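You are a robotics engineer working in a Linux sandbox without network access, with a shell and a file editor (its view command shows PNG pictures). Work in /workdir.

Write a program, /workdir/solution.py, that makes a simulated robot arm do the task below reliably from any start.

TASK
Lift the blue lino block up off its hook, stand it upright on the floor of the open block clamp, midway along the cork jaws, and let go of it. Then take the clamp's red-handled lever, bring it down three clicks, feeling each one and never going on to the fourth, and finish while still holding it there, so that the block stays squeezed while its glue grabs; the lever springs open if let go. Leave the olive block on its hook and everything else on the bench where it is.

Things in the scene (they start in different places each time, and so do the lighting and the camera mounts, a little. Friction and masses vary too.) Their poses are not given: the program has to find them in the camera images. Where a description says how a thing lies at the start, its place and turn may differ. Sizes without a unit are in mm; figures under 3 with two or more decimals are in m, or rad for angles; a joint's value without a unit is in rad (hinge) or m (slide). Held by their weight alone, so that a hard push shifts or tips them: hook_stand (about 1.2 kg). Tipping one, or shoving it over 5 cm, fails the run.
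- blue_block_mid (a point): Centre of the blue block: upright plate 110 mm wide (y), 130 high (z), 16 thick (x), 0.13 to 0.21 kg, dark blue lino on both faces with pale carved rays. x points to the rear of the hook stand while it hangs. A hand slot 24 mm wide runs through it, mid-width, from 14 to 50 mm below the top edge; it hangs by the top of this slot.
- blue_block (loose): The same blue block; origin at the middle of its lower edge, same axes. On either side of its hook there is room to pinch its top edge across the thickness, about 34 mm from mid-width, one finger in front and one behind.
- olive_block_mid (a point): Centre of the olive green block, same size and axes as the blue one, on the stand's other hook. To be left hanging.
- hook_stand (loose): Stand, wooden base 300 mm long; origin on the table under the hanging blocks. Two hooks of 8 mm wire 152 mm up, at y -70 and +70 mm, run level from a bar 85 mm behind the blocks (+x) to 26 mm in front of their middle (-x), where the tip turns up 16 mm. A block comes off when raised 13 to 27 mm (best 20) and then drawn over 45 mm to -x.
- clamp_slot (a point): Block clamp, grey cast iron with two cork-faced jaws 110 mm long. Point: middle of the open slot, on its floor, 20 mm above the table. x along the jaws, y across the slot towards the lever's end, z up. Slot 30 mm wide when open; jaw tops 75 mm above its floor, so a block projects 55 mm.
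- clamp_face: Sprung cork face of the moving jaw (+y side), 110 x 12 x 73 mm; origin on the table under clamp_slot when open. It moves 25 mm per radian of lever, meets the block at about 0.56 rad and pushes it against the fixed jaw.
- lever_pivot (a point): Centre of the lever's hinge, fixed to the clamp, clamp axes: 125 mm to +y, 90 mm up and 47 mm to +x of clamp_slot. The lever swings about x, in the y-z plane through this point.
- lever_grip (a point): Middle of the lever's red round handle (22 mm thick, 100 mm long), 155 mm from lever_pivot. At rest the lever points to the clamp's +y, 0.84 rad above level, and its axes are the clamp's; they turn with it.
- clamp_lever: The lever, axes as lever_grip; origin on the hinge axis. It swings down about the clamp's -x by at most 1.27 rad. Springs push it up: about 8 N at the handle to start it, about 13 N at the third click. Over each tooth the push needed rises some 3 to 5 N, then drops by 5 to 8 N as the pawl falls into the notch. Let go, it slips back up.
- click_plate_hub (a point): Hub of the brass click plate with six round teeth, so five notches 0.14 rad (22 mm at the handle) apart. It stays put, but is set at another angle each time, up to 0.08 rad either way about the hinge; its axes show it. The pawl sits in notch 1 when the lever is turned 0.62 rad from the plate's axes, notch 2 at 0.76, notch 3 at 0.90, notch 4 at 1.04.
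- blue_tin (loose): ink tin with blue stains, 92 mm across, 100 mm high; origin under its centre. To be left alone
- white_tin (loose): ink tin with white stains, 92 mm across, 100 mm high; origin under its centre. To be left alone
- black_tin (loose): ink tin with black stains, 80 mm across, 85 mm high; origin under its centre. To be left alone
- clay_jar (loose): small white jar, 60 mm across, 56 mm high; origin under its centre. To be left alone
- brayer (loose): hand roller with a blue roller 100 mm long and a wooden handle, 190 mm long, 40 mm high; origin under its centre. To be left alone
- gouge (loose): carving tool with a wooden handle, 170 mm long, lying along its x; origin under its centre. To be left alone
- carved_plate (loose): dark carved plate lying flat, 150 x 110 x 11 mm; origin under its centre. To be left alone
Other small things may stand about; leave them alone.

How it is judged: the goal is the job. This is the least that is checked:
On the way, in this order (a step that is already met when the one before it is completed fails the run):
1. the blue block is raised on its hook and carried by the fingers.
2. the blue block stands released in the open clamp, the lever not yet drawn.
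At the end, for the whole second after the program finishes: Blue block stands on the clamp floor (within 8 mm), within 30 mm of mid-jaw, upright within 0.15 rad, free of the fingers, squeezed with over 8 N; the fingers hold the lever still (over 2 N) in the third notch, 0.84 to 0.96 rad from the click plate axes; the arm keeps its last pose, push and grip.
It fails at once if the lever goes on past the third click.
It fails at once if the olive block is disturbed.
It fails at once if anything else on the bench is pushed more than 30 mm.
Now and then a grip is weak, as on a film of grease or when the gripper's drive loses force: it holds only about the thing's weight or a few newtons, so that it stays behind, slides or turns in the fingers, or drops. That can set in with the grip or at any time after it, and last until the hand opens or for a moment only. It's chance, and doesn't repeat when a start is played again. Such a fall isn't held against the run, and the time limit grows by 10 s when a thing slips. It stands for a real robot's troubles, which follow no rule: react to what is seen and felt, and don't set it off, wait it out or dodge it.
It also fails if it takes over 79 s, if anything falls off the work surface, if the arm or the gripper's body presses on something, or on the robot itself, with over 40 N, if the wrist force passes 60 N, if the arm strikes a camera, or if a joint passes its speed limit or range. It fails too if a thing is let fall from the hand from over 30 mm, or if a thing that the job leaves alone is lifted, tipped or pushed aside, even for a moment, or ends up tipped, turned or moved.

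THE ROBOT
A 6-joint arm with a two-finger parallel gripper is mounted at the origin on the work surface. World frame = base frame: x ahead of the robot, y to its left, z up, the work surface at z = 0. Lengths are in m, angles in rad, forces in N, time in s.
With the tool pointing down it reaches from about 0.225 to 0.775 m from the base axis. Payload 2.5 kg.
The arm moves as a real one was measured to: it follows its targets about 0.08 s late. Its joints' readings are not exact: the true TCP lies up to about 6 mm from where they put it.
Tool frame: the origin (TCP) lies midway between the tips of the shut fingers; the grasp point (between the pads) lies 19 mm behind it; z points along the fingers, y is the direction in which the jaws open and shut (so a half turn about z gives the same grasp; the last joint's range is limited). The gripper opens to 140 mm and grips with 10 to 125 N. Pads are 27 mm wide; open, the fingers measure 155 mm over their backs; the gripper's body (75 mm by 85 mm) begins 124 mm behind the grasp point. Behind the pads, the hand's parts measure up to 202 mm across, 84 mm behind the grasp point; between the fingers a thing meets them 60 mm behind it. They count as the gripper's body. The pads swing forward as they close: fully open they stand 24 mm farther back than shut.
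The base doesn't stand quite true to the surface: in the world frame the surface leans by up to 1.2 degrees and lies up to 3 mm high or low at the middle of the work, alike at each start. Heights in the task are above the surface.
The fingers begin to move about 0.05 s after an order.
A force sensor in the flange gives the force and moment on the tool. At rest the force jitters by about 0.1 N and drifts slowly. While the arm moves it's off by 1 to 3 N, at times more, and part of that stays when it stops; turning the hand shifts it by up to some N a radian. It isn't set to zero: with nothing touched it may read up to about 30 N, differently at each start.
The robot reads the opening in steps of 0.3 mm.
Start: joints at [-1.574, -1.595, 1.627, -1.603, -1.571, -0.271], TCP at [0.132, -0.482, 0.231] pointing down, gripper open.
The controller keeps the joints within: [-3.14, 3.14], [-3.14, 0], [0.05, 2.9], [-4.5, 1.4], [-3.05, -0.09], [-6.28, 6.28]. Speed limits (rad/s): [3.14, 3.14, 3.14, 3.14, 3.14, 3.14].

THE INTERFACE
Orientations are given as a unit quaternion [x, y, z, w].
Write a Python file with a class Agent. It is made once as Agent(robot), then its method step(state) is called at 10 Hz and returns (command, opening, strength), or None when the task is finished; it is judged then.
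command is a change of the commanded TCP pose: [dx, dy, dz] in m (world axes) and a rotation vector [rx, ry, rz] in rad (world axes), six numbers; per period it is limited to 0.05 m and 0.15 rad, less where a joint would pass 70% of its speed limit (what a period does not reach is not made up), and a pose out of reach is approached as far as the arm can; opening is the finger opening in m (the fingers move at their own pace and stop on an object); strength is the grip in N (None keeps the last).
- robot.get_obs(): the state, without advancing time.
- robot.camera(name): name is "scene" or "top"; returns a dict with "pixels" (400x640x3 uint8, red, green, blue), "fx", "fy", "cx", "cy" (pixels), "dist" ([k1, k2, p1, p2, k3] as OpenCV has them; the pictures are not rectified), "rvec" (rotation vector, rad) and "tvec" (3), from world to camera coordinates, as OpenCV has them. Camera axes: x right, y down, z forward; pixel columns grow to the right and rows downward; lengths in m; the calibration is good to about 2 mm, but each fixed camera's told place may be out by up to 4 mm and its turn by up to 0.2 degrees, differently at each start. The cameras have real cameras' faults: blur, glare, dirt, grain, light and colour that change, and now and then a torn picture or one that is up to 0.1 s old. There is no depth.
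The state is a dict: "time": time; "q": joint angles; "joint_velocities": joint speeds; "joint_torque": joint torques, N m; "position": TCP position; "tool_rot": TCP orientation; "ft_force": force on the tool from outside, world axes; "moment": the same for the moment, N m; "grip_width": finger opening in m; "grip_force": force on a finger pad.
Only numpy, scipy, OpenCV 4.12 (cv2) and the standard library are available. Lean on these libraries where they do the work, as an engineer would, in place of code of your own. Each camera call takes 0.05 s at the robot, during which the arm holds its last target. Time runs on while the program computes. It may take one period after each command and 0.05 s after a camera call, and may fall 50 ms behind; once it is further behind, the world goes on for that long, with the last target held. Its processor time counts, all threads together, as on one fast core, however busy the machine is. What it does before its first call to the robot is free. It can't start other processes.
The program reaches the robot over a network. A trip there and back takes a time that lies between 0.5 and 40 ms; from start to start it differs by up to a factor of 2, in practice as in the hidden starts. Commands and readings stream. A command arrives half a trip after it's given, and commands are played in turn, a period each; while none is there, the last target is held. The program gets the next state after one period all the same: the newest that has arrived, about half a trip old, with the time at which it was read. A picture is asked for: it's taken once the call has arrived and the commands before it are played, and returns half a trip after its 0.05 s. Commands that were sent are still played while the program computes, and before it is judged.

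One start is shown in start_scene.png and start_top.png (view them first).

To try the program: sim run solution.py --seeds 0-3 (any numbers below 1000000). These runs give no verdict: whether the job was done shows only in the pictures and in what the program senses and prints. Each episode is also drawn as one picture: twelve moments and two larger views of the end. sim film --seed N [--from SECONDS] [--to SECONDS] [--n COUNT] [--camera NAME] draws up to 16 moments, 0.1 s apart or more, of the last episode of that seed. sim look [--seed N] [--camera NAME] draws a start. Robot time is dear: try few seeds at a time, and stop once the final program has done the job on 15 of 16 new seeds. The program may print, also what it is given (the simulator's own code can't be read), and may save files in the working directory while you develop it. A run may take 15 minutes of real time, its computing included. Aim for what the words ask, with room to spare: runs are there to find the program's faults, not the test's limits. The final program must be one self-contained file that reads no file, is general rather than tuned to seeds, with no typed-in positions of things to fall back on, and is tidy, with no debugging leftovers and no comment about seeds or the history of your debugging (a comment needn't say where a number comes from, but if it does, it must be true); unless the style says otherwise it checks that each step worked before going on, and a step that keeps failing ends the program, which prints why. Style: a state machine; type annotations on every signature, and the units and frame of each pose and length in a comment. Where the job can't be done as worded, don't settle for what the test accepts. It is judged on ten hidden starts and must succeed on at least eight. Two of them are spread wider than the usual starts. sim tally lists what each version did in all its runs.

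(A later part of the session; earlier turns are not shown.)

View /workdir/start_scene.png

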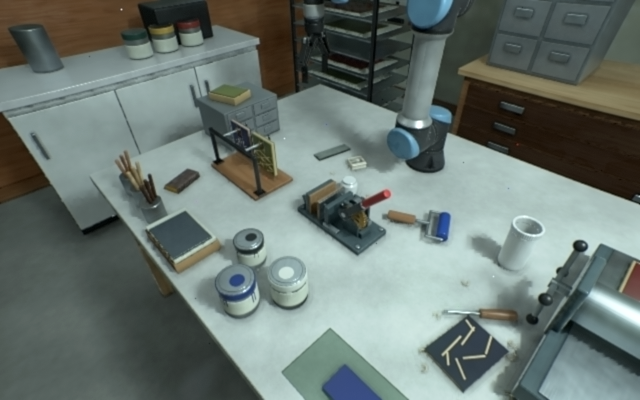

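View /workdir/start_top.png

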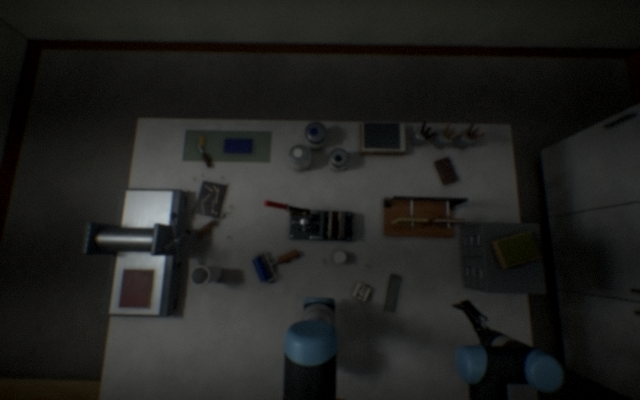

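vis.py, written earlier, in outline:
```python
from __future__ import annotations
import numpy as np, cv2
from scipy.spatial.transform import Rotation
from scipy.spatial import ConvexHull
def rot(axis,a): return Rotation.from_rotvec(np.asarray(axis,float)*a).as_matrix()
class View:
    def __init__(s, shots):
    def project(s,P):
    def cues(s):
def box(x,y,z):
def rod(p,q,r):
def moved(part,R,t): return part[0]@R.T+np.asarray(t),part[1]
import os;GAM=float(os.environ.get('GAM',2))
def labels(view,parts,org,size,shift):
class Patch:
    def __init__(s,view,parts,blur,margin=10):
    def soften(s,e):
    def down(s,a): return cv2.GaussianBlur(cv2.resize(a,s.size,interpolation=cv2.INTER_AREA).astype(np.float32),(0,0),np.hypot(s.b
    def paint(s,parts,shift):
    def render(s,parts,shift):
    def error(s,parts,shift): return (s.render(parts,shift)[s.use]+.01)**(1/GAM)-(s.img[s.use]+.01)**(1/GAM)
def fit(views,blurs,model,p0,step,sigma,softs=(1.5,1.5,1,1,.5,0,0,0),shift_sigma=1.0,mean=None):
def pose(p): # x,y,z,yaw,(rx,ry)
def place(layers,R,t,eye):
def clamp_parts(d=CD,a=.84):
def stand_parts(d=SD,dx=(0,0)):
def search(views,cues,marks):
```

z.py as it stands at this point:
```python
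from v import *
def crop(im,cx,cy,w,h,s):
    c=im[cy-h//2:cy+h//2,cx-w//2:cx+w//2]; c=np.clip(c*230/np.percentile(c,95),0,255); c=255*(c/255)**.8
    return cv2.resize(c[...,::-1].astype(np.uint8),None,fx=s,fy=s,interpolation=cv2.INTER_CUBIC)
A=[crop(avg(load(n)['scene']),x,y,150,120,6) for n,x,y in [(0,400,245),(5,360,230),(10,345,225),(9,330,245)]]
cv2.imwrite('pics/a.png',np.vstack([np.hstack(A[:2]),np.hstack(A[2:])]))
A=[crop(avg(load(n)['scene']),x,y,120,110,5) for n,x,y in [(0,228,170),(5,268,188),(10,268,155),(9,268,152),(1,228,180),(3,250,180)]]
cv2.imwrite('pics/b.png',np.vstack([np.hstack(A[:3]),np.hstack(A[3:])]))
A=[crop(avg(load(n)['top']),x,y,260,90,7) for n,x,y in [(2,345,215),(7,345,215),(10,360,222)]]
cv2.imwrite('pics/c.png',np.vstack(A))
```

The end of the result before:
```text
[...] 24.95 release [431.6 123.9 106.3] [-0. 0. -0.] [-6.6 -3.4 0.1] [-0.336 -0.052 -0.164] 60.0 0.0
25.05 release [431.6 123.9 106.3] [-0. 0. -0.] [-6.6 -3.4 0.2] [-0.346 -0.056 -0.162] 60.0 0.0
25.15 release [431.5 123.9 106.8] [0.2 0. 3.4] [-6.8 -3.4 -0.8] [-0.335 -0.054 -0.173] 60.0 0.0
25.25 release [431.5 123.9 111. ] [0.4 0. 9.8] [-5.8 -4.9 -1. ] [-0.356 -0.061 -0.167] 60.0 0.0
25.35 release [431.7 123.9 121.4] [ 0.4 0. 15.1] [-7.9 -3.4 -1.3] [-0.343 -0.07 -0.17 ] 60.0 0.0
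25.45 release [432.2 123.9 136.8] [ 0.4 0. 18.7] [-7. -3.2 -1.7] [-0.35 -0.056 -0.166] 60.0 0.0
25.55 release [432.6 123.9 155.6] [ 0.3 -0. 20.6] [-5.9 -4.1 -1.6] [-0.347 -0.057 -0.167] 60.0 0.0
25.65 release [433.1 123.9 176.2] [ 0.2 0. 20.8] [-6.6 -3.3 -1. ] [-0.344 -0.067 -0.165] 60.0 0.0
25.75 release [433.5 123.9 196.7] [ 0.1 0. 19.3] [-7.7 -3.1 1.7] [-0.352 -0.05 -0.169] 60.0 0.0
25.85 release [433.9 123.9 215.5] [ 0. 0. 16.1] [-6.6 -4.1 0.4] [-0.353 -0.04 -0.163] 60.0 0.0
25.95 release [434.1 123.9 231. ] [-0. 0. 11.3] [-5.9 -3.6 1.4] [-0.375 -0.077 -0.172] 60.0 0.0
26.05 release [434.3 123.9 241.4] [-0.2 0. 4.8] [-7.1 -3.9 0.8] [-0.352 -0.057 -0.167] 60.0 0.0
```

```bash
cd /workdir; sim film --seed 1 --from 6 --to 11 --n 6; cat > plot.py <<'E'
import numpy as np,cv2
def plot(series,fn,W=1500,H=260):
    ims=[]
    for name,x,ys in series:
        im=np.full((H,W,3),255,np.uint8); x=np.array(x); ys=np.atleast_2d(np.array(ys)); lo,hi=np.nanmin(ys),np.nanmax(ys)+1e-9
        fx=lambda v:(60+(v-x.min())/(np.ptp(x)+1e-9)*(W-70)); fy=lambda v:(H-25-(v-lo)/(hi-lo)*(H-40))
        for v in np.linspace(lo,hi,6): cv2.line(im,(60,int(fy(v))),(W,int(fy(v))),(225,)*3); cv2.putText(im,f'{v:.2f}',(0,int(fy(v))+4),0,.4,(0,0,0))
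        for v in np.linspace(x.min(),x.max(),16): cv2.line(im,(int(fx(v)),0),(int(fx(v)),H-20),(225,)*3); cv2.putText(im,f'{v:.2f}',(int(fx(v))-15,H-5),0,.4,(0,0,0))
        for y,c in zip(ys,[(0,0,220),(0,150,0),(220,0,0),(0,0,0),(200,0,200)]):
            p=np.c_[fx(x),fy(y)].astype(np.int32); cv2.polylines(im,[p],False,c,1,16)
            for q in p: cv2.circle(im,tuple(q.tolist()),2,c,-1)
        cv2.putText(im,name,(70,15),0,.5,(0,0,0)); ims.append(im)
    cv2.imwrite(fn,np.vstack(ims))
E
cat > lv.py <<'E'
import pickle,sys;from vis import *;from plot import plot
log,pics,info=pickle.load(open(sys.argv[1],'rb')); (Rc,tc),_=info['F']
i0=[i for i,l in enumerate(log) if l['tag']=='lgrip'][0]-1; L=log[i0:]; 
R=[Rotation.from_quat(l['tool_rot']).as_matrix() for l in L]; a=np.array([Rotation.from_matrix(r@R[0].T).magnitude() for r in R])
F=np.array([(Rc@rot(X,.84-x)).T@(l['ft_force']-L[0]['ft_force']) for l,x in zip(L,a)]);M=np.array([(Rc@rot(X,.84-x)).T@(l['moment']-L[0]['moment']) for l,x in zip(L,a)])
t=[l['time'] for l in L]
plot([('F',t,F.T),('M',t,M.T),('Ft vs a',a,F[:,2]),('Fr, Mx/.28',a,[F[:,1],M[:,0]/.28]),('tau',a,[F[:,2]+(M[:,0]-.28*F[:,1])/.16])],'pics/a.png')
for l,f,m in list(zip(L,F,M))[:10]: print(f.round(1),m.round(2),l['grip_width'],l['grip_force'])
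E
python3 lv.py data/r139666.pkl
```

View /workdir/pics/a.png

```text
picture: /workdir/pics/part_0_1.png
[0. 0. 0.] [0. 0. 0.] 0.060048 0.0
[ 0.5  0.4 -0.2] [ 0. -0.  0.] 0.055878 0.0
[ 0.2  0.  -0.2] [-0.01  0.01  0.01] 0.031414 0.0
[22.2 -0.8 -7.8] [-0.57 -6.8   0.34] 0.020016 42.886268086731434
[18.4 -0.2 -6. ] [-0.44 -5.5   0.35] 0.020016 43.06274404938449
[ 6.6 -0.3  0.9] [-0.22 -1.58  0.4 ] 0.020016 43.80519434809685
[-4.4  0.4  7.4] [-0.06  1.98  0.45] 0.020016 44.5489302277565
[-7.8  0.2  7.5] [-0.03  2.98  0.48] 0.020016 44.71771595533937
[-3.2 -0.2  7.5] [-0.28  1.42  0.47] 0.020016 44.62167254649103
[ 4.4 -0.6  3.7] [-0.53 -1.    0.43] 0.020016 44.202473131008446
```

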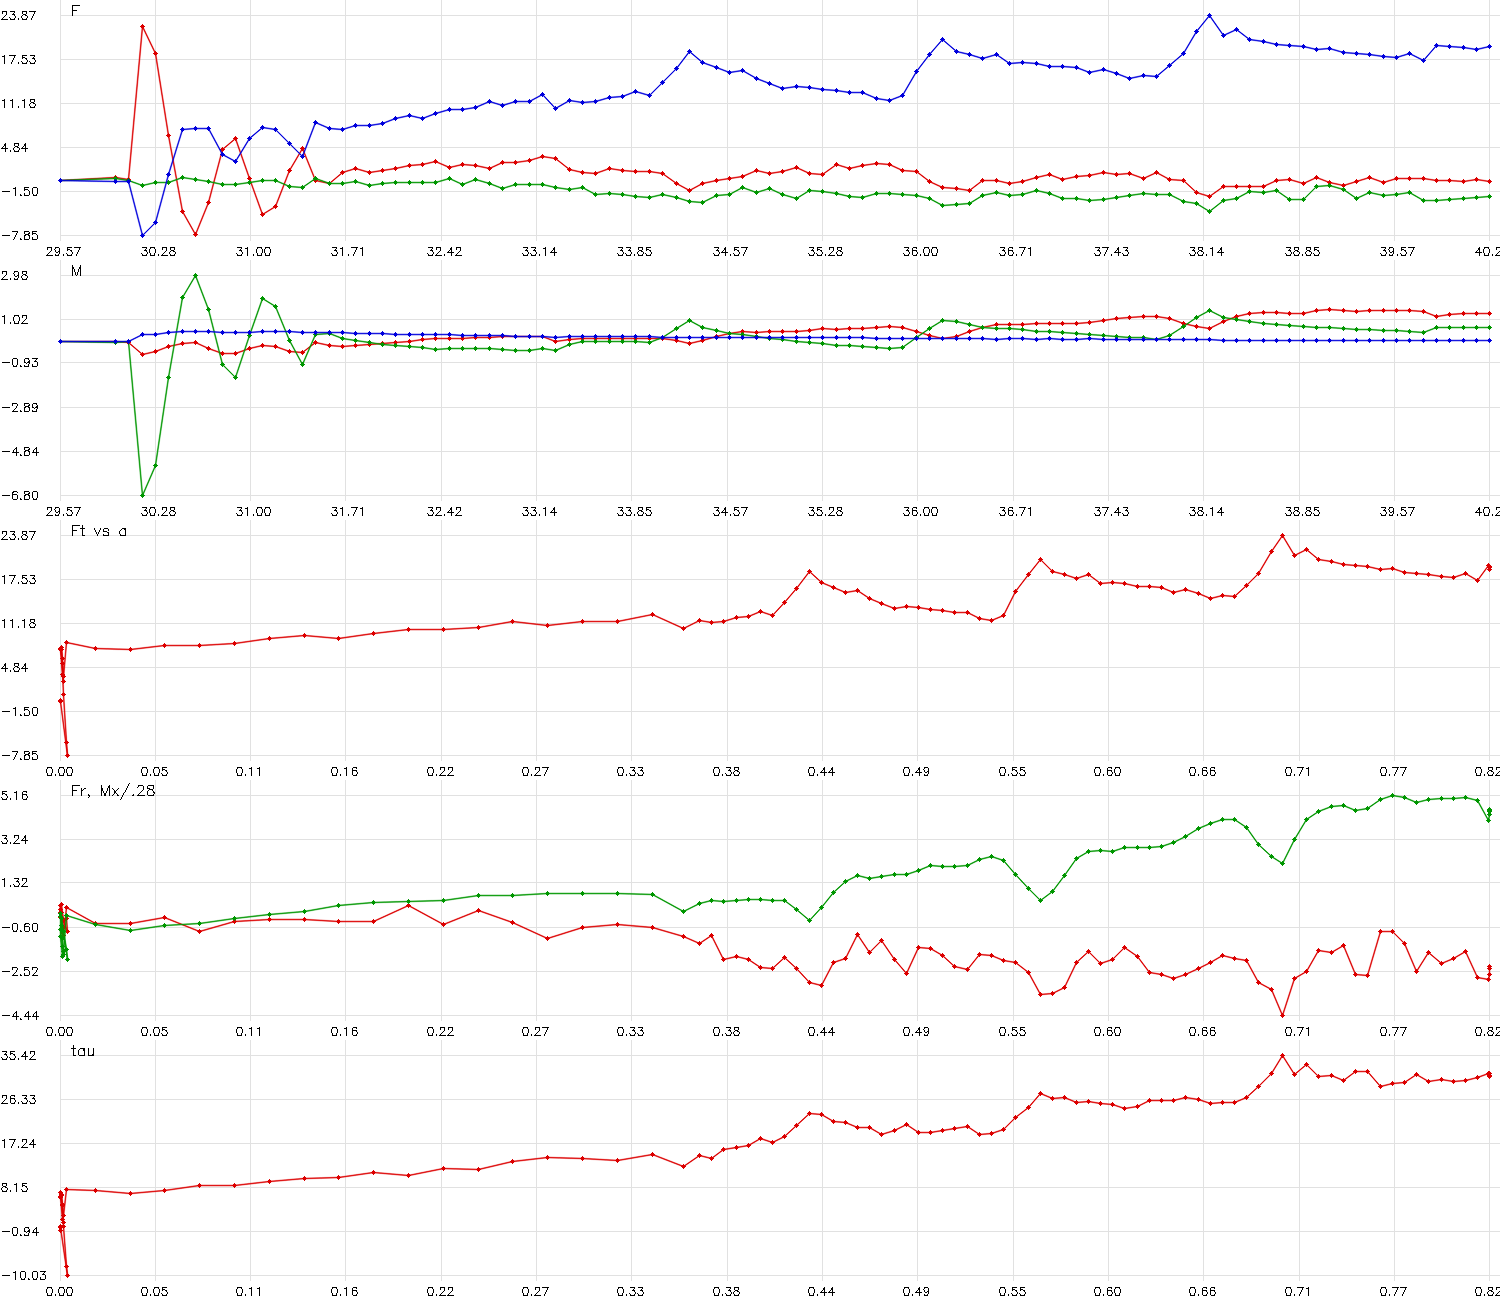

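View /workdir/pics/part_0_1.png

```bash
cd /workdir; cat > sn.py <<'E'
import pickle,sys;from vis import *
log,pics,info=pickle.load(open(sys.argv[1],'rb'))
rows=[]
for c in('scene','top'):
  row=[]
  for k in ('start','pre','lift','pull','hover','released','prelever','end'):
    v=View(pics[k][0][c]); P=pics['pre' if k=='start' else k][1]['position']-[0,0,.1 if k=='released' else .02]; u=v.project(P).astype(int)
    im=cv2.getRectSubPix(v.img,(110,110),tuple(u.astype(float))); row.append(cv2.resize(np.clip(im*220/np.percentile(im,95),0,255)[...,::-1].astype(np.uint8),None,fx=4,fy=4,interpolation=cv2.INTER_CUBIC))
  rows+= [np.hstack(row[:4]),np.hstack(row[4:])]
cv2.imwrite('pics/b.png',np.vstack(rows))
E
python3 sn.py data/r139666.pkl
```

View /workdir/pics/b.png

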